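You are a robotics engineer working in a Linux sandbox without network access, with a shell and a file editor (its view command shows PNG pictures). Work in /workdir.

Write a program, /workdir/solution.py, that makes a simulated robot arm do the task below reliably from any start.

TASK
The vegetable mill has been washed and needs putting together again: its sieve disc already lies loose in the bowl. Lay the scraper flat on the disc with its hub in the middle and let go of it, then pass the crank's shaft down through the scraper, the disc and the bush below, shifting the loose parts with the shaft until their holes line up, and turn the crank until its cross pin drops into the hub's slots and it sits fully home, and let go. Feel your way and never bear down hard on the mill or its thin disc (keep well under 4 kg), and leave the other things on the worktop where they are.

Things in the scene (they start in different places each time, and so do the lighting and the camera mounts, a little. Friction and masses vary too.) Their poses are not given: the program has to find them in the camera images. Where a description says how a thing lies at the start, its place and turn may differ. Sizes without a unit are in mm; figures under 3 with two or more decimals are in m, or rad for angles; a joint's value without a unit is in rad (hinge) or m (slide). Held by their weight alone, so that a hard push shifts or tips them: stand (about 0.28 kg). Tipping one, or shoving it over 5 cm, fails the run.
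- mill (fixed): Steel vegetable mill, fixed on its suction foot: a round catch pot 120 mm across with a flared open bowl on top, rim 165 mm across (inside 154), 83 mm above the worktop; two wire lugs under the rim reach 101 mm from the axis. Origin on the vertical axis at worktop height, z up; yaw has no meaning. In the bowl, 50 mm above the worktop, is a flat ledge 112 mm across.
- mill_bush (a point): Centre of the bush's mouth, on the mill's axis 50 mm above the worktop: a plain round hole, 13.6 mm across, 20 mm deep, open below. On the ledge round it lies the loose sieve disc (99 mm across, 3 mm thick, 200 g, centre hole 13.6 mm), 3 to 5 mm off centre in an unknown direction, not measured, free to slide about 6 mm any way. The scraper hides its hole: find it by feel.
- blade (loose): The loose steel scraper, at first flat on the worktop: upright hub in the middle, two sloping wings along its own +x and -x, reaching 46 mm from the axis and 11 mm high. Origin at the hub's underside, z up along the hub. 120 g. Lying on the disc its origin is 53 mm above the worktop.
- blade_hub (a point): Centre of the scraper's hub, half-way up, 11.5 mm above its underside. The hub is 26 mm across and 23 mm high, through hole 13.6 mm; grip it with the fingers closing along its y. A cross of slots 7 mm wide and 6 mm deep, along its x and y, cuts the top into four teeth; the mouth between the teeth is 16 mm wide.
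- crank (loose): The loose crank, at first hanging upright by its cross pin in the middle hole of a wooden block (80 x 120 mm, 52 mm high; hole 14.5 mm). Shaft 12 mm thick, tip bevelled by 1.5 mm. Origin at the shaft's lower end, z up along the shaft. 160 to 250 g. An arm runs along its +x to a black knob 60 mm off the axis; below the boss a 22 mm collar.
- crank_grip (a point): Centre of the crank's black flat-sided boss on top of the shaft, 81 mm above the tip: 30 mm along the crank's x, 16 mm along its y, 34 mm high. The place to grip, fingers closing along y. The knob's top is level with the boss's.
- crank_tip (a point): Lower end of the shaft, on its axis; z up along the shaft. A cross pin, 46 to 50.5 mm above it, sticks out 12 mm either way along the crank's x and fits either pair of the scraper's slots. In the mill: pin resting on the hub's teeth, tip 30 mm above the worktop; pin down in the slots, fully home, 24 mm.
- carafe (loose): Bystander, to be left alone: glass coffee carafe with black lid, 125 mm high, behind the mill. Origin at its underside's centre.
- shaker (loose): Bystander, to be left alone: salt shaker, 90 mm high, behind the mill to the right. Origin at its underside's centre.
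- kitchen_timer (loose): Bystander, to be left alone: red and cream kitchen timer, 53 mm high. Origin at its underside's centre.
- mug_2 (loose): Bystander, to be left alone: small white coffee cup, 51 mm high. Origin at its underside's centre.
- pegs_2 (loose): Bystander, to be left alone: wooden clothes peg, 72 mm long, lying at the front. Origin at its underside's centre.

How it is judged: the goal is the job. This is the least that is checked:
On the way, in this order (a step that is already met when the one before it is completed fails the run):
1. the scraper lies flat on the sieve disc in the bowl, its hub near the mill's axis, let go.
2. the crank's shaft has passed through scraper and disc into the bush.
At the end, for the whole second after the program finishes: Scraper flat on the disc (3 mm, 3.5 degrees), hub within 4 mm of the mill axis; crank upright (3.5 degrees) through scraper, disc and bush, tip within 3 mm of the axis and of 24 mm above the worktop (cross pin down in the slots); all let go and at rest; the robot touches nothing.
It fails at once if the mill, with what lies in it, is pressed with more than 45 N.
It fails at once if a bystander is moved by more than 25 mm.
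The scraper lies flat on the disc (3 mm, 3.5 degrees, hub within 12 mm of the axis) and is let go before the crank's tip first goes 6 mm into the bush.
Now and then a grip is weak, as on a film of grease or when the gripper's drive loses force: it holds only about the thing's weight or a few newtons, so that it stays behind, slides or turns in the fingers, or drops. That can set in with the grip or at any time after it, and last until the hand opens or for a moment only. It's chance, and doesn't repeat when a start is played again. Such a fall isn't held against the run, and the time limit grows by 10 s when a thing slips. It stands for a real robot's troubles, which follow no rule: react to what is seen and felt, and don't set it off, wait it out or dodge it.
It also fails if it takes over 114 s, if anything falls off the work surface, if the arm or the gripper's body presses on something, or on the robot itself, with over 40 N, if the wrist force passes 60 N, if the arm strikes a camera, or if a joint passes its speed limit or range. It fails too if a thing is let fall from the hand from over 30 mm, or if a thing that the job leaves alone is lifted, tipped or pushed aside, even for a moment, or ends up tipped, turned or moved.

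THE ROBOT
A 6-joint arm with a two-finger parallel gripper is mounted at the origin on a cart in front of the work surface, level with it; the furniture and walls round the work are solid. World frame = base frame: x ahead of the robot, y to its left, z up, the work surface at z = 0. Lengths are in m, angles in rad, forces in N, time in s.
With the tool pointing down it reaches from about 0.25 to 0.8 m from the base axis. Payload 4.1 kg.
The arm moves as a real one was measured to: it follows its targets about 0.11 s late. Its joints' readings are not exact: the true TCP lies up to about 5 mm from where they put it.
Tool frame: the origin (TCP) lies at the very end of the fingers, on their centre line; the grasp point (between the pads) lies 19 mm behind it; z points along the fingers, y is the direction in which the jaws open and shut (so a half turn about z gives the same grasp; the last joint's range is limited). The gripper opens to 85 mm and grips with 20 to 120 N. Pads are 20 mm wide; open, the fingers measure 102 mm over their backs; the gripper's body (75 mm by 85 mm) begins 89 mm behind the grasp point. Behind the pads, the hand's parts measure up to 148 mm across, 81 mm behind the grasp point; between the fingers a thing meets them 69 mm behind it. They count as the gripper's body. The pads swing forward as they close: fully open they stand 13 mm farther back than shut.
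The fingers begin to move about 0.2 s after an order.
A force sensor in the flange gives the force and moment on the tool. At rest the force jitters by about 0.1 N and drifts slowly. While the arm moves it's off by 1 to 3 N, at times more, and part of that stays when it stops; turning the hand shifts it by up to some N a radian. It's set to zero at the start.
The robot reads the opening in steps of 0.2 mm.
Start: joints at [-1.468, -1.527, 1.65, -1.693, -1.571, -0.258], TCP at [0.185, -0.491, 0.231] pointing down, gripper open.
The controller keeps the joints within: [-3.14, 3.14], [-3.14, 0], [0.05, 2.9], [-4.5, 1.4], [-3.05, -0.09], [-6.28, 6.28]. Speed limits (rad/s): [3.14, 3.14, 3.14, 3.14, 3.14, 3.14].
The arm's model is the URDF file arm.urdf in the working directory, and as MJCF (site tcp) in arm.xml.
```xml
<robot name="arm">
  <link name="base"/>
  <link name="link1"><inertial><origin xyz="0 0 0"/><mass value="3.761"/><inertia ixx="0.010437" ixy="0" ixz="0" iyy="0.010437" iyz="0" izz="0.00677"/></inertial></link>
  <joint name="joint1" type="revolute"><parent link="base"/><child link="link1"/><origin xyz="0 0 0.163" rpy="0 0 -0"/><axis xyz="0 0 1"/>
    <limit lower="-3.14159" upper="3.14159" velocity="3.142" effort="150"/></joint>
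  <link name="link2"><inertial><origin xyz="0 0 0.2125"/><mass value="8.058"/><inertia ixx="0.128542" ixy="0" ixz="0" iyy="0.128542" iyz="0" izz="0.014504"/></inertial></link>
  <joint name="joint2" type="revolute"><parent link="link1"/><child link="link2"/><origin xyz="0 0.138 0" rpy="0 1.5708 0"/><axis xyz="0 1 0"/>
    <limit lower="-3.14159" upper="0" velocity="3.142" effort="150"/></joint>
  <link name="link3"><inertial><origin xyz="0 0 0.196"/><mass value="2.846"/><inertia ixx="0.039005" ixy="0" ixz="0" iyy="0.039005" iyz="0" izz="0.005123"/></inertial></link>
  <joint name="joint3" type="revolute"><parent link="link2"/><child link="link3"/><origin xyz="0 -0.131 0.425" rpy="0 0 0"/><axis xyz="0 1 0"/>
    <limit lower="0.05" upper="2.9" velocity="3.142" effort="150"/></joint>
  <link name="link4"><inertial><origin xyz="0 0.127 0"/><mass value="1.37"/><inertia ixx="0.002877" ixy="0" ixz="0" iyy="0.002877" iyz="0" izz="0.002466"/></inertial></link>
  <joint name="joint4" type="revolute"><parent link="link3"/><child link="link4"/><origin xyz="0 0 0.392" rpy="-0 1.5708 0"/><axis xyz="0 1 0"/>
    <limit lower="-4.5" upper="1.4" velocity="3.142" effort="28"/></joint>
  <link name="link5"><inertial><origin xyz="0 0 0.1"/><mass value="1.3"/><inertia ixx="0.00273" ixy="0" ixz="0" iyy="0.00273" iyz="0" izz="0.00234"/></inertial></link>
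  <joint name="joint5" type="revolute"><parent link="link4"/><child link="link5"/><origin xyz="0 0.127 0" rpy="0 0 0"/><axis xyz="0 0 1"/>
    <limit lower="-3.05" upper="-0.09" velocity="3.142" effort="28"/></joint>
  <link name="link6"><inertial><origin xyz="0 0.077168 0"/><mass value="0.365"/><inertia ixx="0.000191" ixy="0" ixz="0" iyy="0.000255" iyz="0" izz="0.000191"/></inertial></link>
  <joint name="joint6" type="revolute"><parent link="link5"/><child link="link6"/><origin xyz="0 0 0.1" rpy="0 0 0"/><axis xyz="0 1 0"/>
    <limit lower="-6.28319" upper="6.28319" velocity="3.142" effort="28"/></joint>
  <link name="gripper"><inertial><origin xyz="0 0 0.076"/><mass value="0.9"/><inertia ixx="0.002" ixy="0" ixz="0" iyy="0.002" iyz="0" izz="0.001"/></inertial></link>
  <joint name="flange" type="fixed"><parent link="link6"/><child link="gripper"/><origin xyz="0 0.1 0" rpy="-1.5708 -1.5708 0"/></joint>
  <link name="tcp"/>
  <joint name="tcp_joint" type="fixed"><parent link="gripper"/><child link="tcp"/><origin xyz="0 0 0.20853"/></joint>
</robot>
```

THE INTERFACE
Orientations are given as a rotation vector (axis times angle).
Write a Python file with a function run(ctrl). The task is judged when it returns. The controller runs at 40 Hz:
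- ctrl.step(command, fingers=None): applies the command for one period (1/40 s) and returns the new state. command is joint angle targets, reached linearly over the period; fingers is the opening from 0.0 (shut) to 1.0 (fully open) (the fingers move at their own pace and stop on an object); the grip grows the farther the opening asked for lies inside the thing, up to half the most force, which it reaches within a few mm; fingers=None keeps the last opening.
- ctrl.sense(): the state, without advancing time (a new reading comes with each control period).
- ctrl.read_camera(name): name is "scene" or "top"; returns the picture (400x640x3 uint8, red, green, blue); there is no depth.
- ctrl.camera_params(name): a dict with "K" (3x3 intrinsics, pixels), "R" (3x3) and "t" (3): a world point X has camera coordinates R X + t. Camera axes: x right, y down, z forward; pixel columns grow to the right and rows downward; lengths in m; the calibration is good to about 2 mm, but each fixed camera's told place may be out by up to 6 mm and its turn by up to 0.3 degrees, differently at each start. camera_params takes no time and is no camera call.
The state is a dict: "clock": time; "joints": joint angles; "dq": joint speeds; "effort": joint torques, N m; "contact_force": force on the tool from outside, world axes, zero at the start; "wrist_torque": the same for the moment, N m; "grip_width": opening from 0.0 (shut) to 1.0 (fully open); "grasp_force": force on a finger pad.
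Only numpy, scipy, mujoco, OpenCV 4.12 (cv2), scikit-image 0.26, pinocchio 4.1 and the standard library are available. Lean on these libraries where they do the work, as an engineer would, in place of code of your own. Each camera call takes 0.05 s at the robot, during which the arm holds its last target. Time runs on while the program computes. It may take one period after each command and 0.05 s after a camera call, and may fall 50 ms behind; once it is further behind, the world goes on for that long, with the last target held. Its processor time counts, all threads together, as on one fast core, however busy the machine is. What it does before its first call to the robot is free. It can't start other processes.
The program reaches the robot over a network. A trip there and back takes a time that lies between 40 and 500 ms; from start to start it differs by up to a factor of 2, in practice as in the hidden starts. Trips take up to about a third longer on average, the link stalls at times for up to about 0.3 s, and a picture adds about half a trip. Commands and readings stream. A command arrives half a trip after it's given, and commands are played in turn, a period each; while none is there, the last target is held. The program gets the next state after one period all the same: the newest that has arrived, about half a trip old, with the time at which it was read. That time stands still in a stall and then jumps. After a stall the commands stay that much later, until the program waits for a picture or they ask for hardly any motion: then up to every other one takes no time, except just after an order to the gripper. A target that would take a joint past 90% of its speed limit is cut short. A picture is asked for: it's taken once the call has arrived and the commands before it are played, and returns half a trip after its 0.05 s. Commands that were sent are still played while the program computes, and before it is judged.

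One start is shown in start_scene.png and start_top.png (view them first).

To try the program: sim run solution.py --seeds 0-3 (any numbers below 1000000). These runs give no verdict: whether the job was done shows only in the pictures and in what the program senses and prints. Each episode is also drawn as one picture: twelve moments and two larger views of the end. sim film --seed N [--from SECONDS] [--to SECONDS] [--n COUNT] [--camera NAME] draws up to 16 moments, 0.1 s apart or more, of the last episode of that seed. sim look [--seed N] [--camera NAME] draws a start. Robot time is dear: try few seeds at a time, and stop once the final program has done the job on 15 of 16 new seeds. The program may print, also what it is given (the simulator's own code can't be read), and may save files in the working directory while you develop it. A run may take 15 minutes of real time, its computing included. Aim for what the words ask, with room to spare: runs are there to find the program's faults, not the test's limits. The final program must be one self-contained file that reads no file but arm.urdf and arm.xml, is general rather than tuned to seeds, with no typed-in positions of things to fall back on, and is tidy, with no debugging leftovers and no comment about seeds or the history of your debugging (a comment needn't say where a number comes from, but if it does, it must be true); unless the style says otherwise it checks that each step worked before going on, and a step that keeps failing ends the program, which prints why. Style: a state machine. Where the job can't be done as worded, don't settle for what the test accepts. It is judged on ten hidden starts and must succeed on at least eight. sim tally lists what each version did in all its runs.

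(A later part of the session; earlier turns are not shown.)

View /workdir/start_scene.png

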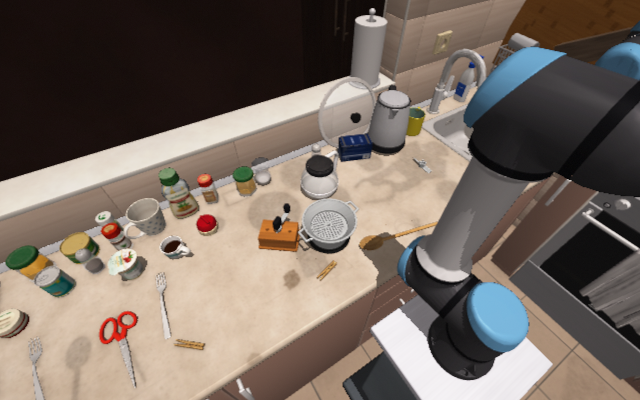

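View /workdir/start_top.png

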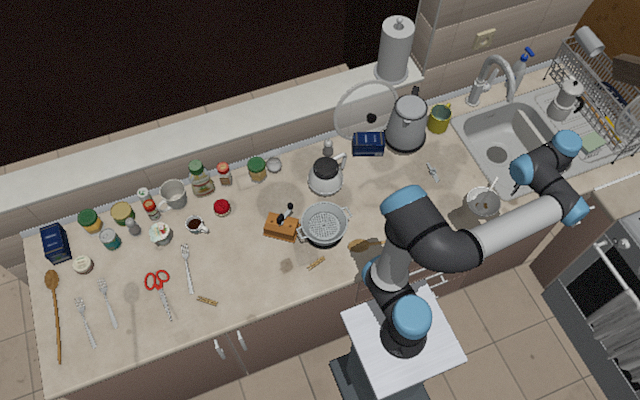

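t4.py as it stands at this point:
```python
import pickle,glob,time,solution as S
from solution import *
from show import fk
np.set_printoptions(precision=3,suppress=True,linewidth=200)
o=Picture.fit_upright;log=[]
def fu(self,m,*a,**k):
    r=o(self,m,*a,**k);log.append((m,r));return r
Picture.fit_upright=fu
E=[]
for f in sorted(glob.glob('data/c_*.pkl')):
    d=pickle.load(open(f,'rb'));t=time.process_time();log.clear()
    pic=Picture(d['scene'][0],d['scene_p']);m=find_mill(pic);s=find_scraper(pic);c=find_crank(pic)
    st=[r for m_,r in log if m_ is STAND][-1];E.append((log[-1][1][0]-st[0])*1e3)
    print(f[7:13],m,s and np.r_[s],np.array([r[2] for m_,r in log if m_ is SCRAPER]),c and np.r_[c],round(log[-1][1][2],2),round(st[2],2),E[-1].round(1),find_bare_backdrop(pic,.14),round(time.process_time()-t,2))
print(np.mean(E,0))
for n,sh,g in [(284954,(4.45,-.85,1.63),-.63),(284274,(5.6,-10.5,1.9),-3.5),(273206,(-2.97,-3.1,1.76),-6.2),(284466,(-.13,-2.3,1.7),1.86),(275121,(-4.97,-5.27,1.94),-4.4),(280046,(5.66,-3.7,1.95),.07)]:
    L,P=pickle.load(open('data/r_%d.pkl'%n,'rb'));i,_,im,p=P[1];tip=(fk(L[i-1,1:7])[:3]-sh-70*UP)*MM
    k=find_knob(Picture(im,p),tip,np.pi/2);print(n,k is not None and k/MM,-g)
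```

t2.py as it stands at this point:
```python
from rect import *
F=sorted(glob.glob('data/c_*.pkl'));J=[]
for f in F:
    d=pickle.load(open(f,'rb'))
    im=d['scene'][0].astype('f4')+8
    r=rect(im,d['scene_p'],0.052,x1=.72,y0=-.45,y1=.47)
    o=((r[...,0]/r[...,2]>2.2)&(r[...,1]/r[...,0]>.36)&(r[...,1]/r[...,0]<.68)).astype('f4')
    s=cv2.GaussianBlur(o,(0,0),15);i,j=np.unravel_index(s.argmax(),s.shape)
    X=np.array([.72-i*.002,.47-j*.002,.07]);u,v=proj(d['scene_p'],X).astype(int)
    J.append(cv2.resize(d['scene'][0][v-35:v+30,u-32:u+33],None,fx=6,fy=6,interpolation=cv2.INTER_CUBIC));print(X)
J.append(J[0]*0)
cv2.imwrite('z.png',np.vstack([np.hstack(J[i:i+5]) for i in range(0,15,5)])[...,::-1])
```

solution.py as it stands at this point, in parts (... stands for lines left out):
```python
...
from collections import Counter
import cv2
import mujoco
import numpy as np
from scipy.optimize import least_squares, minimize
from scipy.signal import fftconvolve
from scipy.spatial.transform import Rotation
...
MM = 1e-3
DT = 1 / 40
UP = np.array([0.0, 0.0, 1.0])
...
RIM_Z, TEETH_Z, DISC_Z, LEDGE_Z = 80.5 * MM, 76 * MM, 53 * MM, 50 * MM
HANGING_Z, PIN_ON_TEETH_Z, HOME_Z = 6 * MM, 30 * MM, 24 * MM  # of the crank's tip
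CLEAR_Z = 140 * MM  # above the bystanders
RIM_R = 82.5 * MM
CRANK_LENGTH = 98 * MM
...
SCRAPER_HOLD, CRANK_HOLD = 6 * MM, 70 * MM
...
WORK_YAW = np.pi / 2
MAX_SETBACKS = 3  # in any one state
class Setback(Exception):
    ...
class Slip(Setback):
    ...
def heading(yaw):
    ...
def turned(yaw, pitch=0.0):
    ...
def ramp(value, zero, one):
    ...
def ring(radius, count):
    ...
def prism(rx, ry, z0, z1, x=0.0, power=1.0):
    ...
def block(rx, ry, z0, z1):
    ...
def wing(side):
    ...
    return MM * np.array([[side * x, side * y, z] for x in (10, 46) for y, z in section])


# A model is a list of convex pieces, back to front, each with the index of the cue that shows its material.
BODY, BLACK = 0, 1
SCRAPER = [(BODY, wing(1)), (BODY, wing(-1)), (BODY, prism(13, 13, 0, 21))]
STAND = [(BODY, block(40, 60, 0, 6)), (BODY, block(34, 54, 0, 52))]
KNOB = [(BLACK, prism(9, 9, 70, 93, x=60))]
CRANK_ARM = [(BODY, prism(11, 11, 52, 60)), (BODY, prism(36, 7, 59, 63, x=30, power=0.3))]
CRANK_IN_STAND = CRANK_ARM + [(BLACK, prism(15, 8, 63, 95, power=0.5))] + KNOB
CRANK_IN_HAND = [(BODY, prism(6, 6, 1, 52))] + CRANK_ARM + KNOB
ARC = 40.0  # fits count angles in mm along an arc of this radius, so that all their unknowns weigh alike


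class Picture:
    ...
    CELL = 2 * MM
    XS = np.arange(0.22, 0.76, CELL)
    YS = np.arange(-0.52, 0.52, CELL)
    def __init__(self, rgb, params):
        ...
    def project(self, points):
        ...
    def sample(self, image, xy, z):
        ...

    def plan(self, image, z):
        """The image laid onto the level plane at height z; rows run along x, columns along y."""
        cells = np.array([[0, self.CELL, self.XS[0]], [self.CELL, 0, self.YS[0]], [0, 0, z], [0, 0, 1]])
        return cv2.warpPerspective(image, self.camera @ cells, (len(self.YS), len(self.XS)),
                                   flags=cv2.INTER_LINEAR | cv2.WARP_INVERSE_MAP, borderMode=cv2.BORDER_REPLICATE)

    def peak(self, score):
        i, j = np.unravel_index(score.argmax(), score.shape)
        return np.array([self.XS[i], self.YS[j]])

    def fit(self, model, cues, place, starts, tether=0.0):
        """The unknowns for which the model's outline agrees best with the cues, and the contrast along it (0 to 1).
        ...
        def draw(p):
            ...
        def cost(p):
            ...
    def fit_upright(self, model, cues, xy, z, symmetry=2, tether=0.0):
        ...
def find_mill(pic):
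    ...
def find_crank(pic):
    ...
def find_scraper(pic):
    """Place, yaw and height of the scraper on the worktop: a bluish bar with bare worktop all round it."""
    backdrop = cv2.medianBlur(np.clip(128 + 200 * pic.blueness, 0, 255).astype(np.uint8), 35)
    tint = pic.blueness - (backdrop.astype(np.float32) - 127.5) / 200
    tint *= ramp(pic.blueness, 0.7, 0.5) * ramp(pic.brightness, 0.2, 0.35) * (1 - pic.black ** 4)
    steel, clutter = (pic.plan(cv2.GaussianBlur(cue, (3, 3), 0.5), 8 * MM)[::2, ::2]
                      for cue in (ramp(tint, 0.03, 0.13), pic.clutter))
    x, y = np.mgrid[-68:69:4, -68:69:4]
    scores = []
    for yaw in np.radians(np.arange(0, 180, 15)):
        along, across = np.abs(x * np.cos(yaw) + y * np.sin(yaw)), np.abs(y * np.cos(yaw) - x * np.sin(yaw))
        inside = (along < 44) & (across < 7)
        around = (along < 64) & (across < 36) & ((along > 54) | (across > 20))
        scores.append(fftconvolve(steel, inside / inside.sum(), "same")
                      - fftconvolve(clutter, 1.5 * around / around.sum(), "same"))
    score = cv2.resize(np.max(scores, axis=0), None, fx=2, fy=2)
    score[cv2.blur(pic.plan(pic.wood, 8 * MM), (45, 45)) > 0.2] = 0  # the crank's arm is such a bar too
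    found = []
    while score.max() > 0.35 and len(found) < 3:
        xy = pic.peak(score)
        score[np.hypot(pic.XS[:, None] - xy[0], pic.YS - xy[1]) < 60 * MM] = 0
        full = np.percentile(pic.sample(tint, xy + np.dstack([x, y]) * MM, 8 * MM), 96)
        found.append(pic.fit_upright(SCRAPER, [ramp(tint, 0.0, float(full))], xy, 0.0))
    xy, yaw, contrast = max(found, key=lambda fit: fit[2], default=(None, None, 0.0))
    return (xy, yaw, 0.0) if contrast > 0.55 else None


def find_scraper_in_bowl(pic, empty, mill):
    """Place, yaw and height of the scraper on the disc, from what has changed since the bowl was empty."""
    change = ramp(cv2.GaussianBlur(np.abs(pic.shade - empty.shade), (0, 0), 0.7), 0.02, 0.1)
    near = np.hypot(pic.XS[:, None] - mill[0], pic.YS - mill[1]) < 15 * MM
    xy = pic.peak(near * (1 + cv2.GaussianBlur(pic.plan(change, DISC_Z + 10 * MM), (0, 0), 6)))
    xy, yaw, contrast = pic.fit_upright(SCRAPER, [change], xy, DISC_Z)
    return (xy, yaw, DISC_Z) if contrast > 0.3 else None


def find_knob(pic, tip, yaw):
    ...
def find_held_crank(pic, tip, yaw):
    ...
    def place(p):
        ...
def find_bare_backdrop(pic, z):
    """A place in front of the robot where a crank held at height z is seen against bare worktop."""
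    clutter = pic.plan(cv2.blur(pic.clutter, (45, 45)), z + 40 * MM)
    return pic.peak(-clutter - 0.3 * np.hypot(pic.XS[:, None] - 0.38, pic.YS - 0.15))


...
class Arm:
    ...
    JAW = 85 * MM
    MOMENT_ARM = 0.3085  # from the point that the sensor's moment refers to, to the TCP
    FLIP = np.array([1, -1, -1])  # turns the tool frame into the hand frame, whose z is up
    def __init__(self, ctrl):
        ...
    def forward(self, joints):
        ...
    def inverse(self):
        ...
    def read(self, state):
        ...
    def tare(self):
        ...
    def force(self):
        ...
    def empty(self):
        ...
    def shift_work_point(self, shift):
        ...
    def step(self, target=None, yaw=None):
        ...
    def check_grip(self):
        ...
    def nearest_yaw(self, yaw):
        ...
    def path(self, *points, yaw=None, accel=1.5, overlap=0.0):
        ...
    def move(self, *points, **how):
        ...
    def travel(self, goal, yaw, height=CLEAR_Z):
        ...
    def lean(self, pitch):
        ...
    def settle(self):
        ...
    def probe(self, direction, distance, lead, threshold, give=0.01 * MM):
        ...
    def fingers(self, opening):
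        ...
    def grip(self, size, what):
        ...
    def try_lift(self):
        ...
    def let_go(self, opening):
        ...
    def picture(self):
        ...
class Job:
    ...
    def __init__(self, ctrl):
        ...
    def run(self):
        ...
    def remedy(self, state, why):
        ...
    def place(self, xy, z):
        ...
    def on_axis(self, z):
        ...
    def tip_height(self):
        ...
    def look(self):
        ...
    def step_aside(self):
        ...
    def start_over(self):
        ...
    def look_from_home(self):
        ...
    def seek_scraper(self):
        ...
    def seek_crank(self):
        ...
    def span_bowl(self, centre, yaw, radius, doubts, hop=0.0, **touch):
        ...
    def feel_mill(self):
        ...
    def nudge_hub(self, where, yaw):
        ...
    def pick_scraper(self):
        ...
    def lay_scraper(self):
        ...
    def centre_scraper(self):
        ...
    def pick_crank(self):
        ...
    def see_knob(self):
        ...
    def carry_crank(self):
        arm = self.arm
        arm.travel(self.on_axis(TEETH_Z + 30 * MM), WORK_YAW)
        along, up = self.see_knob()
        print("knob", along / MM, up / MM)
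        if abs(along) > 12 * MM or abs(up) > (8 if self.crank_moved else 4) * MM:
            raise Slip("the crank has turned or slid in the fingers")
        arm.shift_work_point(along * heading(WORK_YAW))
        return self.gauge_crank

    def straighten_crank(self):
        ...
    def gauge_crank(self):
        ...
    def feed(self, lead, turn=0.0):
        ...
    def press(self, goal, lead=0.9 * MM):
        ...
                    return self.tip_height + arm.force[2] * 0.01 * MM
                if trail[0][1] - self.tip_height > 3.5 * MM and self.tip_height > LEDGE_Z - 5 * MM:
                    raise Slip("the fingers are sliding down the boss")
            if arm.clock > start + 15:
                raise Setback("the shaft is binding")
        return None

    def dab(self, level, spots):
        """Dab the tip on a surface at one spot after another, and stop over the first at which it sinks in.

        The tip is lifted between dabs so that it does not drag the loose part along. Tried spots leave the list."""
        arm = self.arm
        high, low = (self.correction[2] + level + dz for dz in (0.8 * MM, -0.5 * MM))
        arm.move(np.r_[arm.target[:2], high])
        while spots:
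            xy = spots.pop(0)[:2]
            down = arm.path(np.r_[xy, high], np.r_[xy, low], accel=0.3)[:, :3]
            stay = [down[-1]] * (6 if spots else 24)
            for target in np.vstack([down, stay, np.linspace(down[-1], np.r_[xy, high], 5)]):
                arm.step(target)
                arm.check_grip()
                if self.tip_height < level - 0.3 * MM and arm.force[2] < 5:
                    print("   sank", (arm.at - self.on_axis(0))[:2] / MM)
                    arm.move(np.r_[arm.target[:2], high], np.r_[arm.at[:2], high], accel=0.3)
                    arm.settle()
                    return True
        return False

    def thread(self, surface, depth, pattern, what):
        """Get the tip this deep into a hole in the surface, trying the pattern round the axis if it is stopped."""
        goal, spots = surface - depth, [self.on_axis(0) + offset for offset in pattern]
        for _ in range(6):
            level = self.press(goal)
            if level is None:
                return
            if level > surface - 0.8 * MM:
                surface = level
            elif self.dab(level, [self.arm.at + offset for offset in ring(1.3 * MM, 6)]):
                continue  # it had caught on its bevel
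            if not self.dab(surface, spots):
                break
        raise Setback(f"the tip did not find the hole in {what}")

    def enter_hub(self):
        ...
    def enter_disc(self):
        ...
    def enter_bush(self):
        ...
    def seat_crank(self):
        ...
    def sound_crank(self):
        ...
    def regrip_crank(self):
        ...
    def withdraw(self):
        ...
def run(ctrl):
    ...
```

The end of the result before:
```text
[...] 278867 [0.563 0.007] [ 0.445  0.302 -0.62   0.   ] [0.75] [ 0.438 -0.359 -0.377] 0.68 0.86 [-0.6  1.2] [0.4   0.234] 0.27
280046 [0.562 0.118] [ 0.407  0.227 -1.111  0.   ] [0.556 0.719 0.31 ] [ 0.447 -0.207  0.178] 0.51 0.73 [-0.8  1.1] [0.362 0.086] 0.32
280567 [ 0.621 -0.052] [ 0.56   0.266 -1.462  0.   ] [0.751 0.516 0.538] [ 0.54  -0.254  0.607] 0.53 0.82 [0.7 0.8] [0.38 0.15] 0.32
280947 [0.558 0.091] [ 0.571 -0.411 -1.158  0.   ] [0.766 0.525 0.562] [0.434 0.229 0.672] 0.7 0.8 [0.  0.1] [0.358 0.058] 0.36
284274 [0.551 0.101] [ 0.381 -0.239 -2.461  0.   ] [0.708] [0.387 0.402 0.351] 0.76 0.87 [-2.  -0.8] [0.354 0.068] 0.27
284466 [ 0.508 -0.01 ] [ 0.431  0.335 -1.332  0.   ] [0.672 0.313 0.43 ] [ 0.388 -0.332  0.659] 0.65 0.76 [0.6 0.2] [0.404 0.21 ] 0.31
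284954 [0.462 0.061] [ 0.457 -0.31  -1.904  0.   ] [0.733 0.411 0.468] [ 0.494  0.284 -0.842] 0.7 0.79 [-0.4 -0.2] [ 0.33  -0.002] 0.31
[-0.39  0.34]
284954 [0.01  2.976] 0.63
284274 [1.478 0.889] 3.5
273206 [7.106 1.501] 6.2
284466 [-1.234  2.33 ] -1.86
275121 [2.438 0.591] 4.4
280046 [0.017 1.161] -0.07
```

```bash
cd /workdir; sed -i 's/prism(9, 9, 70, 93, x=60)/prism(9, 9, 71, 95, x=60)/' solution.py; cat > t5.py <<'E'
import pickle,glob
from solution import *
o=Picture.fit_upright;J=[]
def fu(self,m,*a,**k):
    r=o(self,m,*a,**k)
    if r[2]>.4 and r[2]<.65:
        u,v=self.project(np.r_[r[0],0]).astype(int);im=cv2.resize(cv2.getRectSubPix(IM,(60,60),(int(u),int(v))),(300,300));cv2.putText(im,'%.2f %.2f %.2f'%(*r[0],r[2]),(3,20),0,.6,(0,255,0),2);J.append(im)
    return r
Picture.fit_upright=fu
for f in sorted(glob.glob('data/c_*.pkl')):
    d=pickle.load(open(f,'rb'));IM=d['scene'][0];find_scraper(Picture(IM,d['scene_p']))
J+=[J[0]*0]*(-len(J)%6)
cv2.imwrite('z.png',np.vstack([np.hstack(J[i:i+6]) for i in range(0,len(J),6)])[...,::-1])
E
python t5.py
```

View /workdir/z.png

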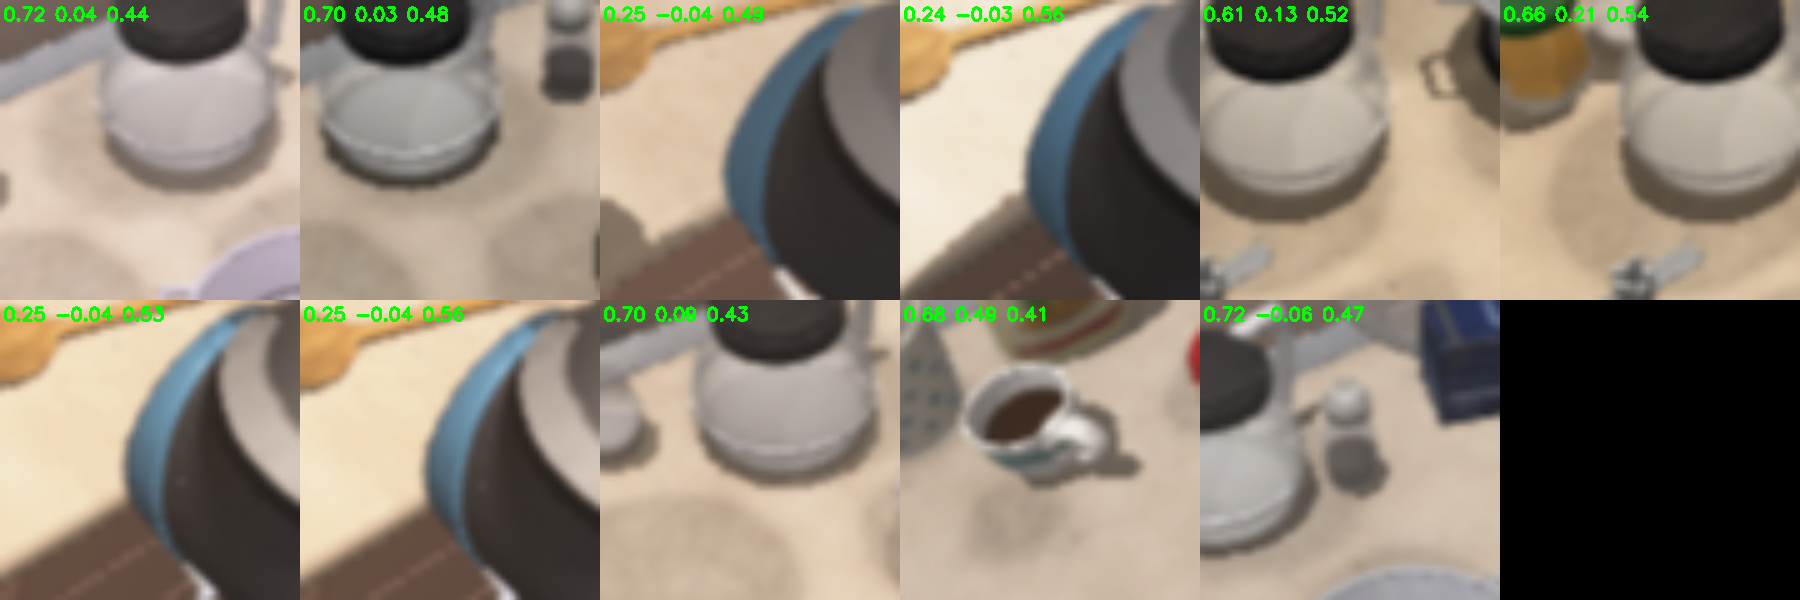

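```bash
cd /workdir; python - <<'E'
s=open('solution.py').read()
a=s.index("    found = []\n");b=s.index("def find_scraper_in_bowl")
s=s[:a]+'''    score[pic.distance([0, 0]) < 0.29] = 0  # the robot's own shoulder
    best, best_merit = None, 0.85
    for _ in range(3):
        xy, likeness = pic.peak(score), score.max()
        if likeness < 0.35:
            break
        score[pic.distance(xy) < 60 * MM] = 0
        full = np.percentile(pic.sample(tint, xy + np.dstack([x, y]) * MM, 8 * MM), 96)
        xy, yaw, contrast = pic.fit_upright(SCRAPER, [ramp(tint, 0.0, float(full))], xy, 0.0)
        if contrast + likeness / 2 > best_merit:
            best, best_merit = (xy, yaw, 0.0), contrast + likeness / 2
    return best


'''+s[b:]
s=s.replace("    def peak(self, score):","""    def distance(self, xy):
        \"\"\"A plan of the distance from a place.\"\"\"
        return np.hypot(self.XS[:, None] - xy[0], self.YS - xy[1])

    def peak(self, score):""")
s=s.replace("np.hypot(pic.XS[:, None] - mill[0], pic.YS - mill[1])","pic.distance(mill)").replace("np.hypot(pic.XS[:, None] - 0.38, pic.YS - 0.15)","pic.distance([0.38, 0.15])")
open('solution.py','w').write(s)
E
python t4.py | cut -c1-90; cat solution.py tail.py > dev.py; sim run dev.py --seeds 8-11
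```

```text
247808 [0.463 0.077] [ 0.404 -0.288 -0.306  0.   ] [0.691 0.348 0.443] [0.558 0.24  0.29 ]
255107 [0.554 0.043] [ 0.526  0.296 -1.075  0.   ] [0.741 0.376] [ 0.496 -0.291  0.742] 0.
268474 [0.508 0.019] [ 0.613  0.215 -0.252  0.   ] [0.78] [ 0.399 -0.201  1.367] 0.69 0.77
269239 [ 0.533 -0.088] [ 0.398 -0.222 -2.01   0.   ] [0.659 0.247] [0.33  0.381 0.754] 0.6
273206 [ 0.519 -0.075] [ 0.456 -0.348 -2.927  0.   ] [0.729 0.365 0.475] [0.413 0.337 0.12
275121 [0.582 0.025] [ 0.519 -0.258 -1.626  0.   ] [0.661] [0.375 0.286 0.993] 0.57 0.83 [
276926 [0.571 0.077] [ 0.377  0.256 -1.335  0.   ] [0.763] [ 0.572 -0.179  0.101] 0.54 0.7
278867 [0.563 0.007] [ 0.445  0.302 -0.62   0.   ] [0.75] [ 0.438 -0.359 -0.368] 0.67 0.86
280046 [0.562 0.118] [ 0.407  0.227 -1.111  0.   ] [0.719 0.31  0.596] [ 0.447 -0.208  0.2
280567 [ 0.621 -0.052] [ 0.56   0.266 -1.462  0.   ] [0.751 0.516 0.538] [ 0.54  -0.254  0
280947 [0.558 0.091] [ 0.571 -0.411 -1.158  0.   ] [0.766 0.542 0.35 ] [0.434 0.229 0.684]
284274 [0.551 0.101] [ 0.381 -0.239 -2.461  0.   ] [0.708] [0.387 0.402 0.357] 0.75 0.87 [
284466 [ 0.508 -0.01 ] [ 0.431  0.335 -1.332  0.   ] [0.672 0.313 0.43 ] [ 0.388 -0.332  0
284954 [0.462 0.061] [ 0.457 -0.31  -1.904  0.   ] [0.733 0.411 0.468] [ 0.494  0.284 -0.8
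[-0.553  0.348]
284954 [0.058 1.582] 0.63
284274 [ 1.631 -1.079] 3.5
273206 [ 7.126 -0.197] 6.2
284466 [-1.183  0.655] -1.86
275121 [ 2.489 -1.373] 4.4
280046 [ 0.09  -0.284] -0.07
seed 8: ran (72.31 s, 0.16 s of it while the program computed)
  peaks (forces smoothed over 0.04 s; joint_speed as a share of its limit): {'wrist_N': 16.53, 'joint_speed': 0.66}
  printed:
    data/r_280947.pkl
       0.0 s  look
       0.4 s  feel_mill
      16.6 s  pick_scraper
      20.5 s  lay_scraper
      26.8 s  centre_scraper
      29.6 s  pick_crank
      34.3 s  carry_crank
    knob 3.561187744140625 -3.960983276367187
      36.9 s  gauge_crank
    gauge 1.2294619673430955 65.23444027536459
      45.0 s  enter_hub
      51.2 s  enter_disc
       stopped 53.322066916265484 [-1.379  0.042  8.515]
       sank [1.085 3.808]
      56.0 s  enter_bush
      58.2 s  seat_crank
       stopped 24.254055039077937 [-2.193  0.983  9.319]
      64.2 s  sound_crank
              the crank's tip is 23.9 mm above the worktop
      69.8 s  withdraw
    The mill is together.
seed 9: ran (81.01 s, 0.19 s of it while the program computed)
  peaks (forces smoothed over 0.04 s; joint_speed as a share of its limit): {'wrist_N': 16.77, 'joint_speed': 0.69}
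  printed:
    data/r_269239.pkl
       0.0 s  look
       0.5 s  feel_mill
      20.7 s  pick_scraper
      24.7 s  lay_scraper
      30.4 s  centre_scraper
      33.4 s  pick_crank
      37.5 s  carry_crank
    knob 4.2708740234375 -2.25372314453125
      40.9 s  gauge_crank
    gauge 0.5804923146107421 64.38438074755831
      49.0 s  enter_hub
      56.5 s  enter_disc
       stopped 53.28259203916059 [-1.54   0.282  9.417]
       sank [-1.362  3.867]
      62.8 s  enter_bush
      65.0 s  seat_crank
       stopped 24.163705647214712 [-2.885  1.648  9.625]
      72.0 s  sound_crank
              the crank's tip is 24.0 mm above the worktop
      78.3 s  withdraw
    The mill is together.
seed 10: ran (84.37 s, 0.15 s of it while the program computed)
  peaks (forces smoothed over 0.04 s; joint_speed as a share of its limit): {'wrist_N': 17.84, 'joint_speed': 0.66}
  printed:
    data/r_276926.pkl
       0.0 s  look
       0.4 s  feel_mill
      18.2 s  pick_scraper
      22.2 s  lay_scraper
      27.6 s  centre_scraper
      30.3 s  pick_crank
      35.3 s  carry_crank
    knob -0.9478759765625 -4.29278564453125
              setback: the crank has turned or slid in the fingers
      37.9 s  straighten_crank
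    held [ 0.    -4.375 -1.398] 1.4668491071038574
      40.1 s  carry_crank
    knob 1.07977294921875 -1.268951416015625
      42.1 s  gauge_crank
    gauge -1.519407649481455 65.4771728248327
    tooth -0.972297183560844
      55.1 s  enter_hub
      61.1 s  enter_disc
       stopped 52.318313025752275 [-1.587  0.022  8.281]
       sank [-3.422 -2.292]
      68.4 s  enter_bush
      70.4 s  seat_crank
       stopped 23.418044753211998 [-2.808 -0.17   9.555]
      76.5 s  sound_crank
              the crank's tip is 24.0 mm above the worktop
      81.8 s  withdraw
    The mill is together.
seed 11: ran (91.14 s, 0.17 s of it while the program computed)
  peaks (forces smoothed over 0.04 s; joint_speed as a share of its limit): {'wrist_N': 15.52, 'joint_speed': 0.68}
  printed:
    data/r_268474.pkl
       0.0 s  look
       0.5 s  feel_mill
      21.0 s  pick_scraper
      24.5 s  lay_scraper
      30.5 s  centre_scraper
      33.5 s  pick_crank
      38.1 s  carry_crank
    knob 0.7650661468505859 -4.029651641845703
              setback: the crank has turned or slid in the fingers
      40.8 s  straighten_crank
    held [ 0.    -3.445 -1.907] 1.43197904162903
      43.3 s  carry_crank
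    knob 1.740570068359375 -0.33966064453125
      45.6 s  gauge_crank
    gauge -1.4347896293730802 66.8845238213476
    tooth -1.220374748610753
      61.2 s  enter_hub
      68.8 s  enter_disc
      70.2 s  enter_bush
      73.0 s  seat_crank
       stopped 23.450897537452136 [-0.668  1.213  8.416]
      82.2 s  sound_crank
              the crank's tip is 24.0 mm above the worktop
      88.5 s  withdraw
    The mill is together.
seed 8 drawn, picture: /workdir/pics/film_32_8.png
seed 9 drawn, picture: /workdir/pics/film_32_9.png
seed 10 drawn, picture: /workdir/pics/film_32_10.png
seed 11 drawn, picture: /workdir/pics/film_32_11.png
4 run
```

```bash
cd /workdir; python - <<'E'
s=open('solution.py').read()
s=s.replace("prism(9, 9, 71, 95, x=60)","prism(9, 9, 68, 92, x=60)")
s=s.replace("(8 if self.crank_moved else 4) * MM","(8 if self.crank_moved else 4.5) * MM")
s=s.replace("def dab(self, level, spots):","def dab(self, level, spots, lift=0.8 * MM):").replace("for dz in (0.8 * MM, -0.5 * MM))","for dz in (lift, -0.5 * MM))")
a=s.index("            if level > surface - 0.8 * MM:");b=s.index("        raise Setback(f\"the tip did not find")
s=s[:a]+"""            on_bevel = level < surface - 0.9 * MM
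            if on_bevel and self.dab(level, [self.arm.at + offset for offset in ring(1.3 * MM, 6)]):
                continue
            if not self.dab(level, spots, lift=0.8 * MM + np.clip(surface - level, 0, 1.5 * MM)):
                break
"""+s[b:]
open('solution.py','w').write(s)
E
python t4.py | tail -7 | head -1
cat > fault.py <<'E'

_F={}
def _arm_step(self,target=None,yaw=None,_o=Arm.step):
    keep=self.opening
    f=_F.get('on')
    if f is not None:
        if keep>0.02 or f[2]<=0: _F['on']=None
        elif f[0]>0: f[0]-=1
        else: f[2]-=1; self.opening=f[1]*MM
    _o(self,target,yaw); self.opening=keep
Arm.step=_arm_step
def inject(state,delay,width,steps):
    o=getattr(Job,state);done=[]
    def w(self):
        if not done: done.append(1);_F['on']=[int(delay*40),width,steps];print('   INJECT',state,delay,width,steps)
        return o(self)
    w.__name__=state;setattr(Job,state,w)
def twist_scraper(a):
    o=Job.centre_scraper
    def centre_scraper(self):
        arm=self.arm;arm.fingers(0.);arm.move(arm.target+2*MM*UP);arm.move(arm.target,yaw=arm.yaw+a);arm.move(arm.target-2*MM*UP);arm.fingers(.05)
        self.nudge_hub(self.on_axis(DISC_Z),WORK_YAW-np.pi/2+a);return self.pick_crank
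    Job.centre_scraper=centre_scraper
E
t(){ (cat solution.py fault.py; echo "$2"; cat tail.py) > dev.py; sim run dev.py --seeds $1; }
t 12 "inject('lay_scraper',0.9,30,10);twist_scraper(0.5)"
t 13 "inject('carry_crank',1.0,16.3,3)"
t 14 "inject('enter_disc',0.2,15.85,9999)"
```

```text
[-0.23   0.317]
seed 12: stopped at 31.42 s: the force at the wrist passed 60 N (31.42 s, 0.17 s of it while the program computed)
  peaks (forces smoothed over 0.04 s; joint_speed as a share of its limit): {'wrist_N': 60.78, 'joint_speed': 0.73}
  printed:
    data/r_255107.pkl
       0.0 s  look
       0.5 s  feel_mill
      18.4 s  pick_scraper
      22.2 s  lay_scraper
       INJECT lay_scraper 0.9 30 10
              setback: the scraper fell from the fingers
      24.5 s  seek_scraper
      28.3 s  pick_scraper
seed 12 drawn, picture: /workdir/pics/film_33_12.png
1 run
seed 13: ran (87.22 s, 0.18 s of it while the program computed)
  peaks (forces smoothed over 0.04 s; joint_speed as a share of its limit): {'wrist_N': 15.64, 'joint_speed': 0.66}
  printed:
    data/r_278867.pkl
       0.0 s  look
       0.4 s  feel_mill
      17.4 s  pick_scraper
              setback: the grip has given way
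      21.0 s  pick_scraper
      23.7 s  lay_scraper
      29.2 s  centre_scraper
      32.0 s  pick_crank
      35.5 s  carry_crank
       INJECT carry_crank 1.0 16.3 3
              setback: the grip has given way
      38.3 s  straighten_crank
    held [ 0.    -4.529 -9.371] 2.8449105885521893
      40.8 s  carry_crank
    knob -0.786285400390625 1.1759185791015625
      43.0 s  gauge_crank
    gauge -2.070306158359715 64.68524439042305
    tooth -0.011023143812002867
      55.0 s  enter_hub
      61.2 s  enter_disc
       stopped 52.25991189663843 [-1.767  0.064  8.468]
       sank [ 1.024 -3.765]
      70.3 s  enter_bush
      72.7 s  seat_crank
       stopped 23.520085324050775 [-0.877  0.193  7.982]
      79.4 s  sound_crank
              the crank's tip is 24.0 mm above the worktop
      84.8 s  withdraw
    The mill is together.
seed 13 drawn, picture: /workdir/pics/film_34_13.png
1 run
seed 14: ran (82.45 s, 0.1 s of it while the program computed)
  peaks (forces smoothed over 0.04 s; joint_speed as a share of its limit): {'wrist_N': 18.13, 'joint_speed': 0.7}
  printed:
    data/r_285851.pkl
       0.0 s  look
       0.5 s  feel_mill
      19.2 s  pick_scraper
      23.2 s  lay_scraper
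      29.7 s  centre_scraper
      32.7 s  pick_crank
      36.2 s  carry_crank
    knob -2.4951171875 11.01318359375
              setback: the crank has turned or slid in the fingers
      38.8 s  straighten_crank
    held [ 0.    -5.725 -1.964] 0.819873891235438
      41.2 s  carry_crank
    knob 1.71875 5.234375
      43.4 s  gauge_crank
    gauge -1.240320146246754 66.22033624570173
    tooth -1.5472341742139988
      58.1 s  enter_hub
      65.1 s  enter_disc
       INJECT enter_disc 0.2 15.85 9999
              setback: the grip has given way
      65.8 s  sound_crank
              the crank's tip is 53.4 mm above the worktop
      70.8 s  regrip_crank
              setback: the fingers missed the crank's boss
      73.1 s  sound_crank
              setback: the crank is not in the mill
    Giving up in sound_crank: the crank is not in the mill.
seed 14 drawn, picture: /workdir/pics/film_35_14.png
1 run
```

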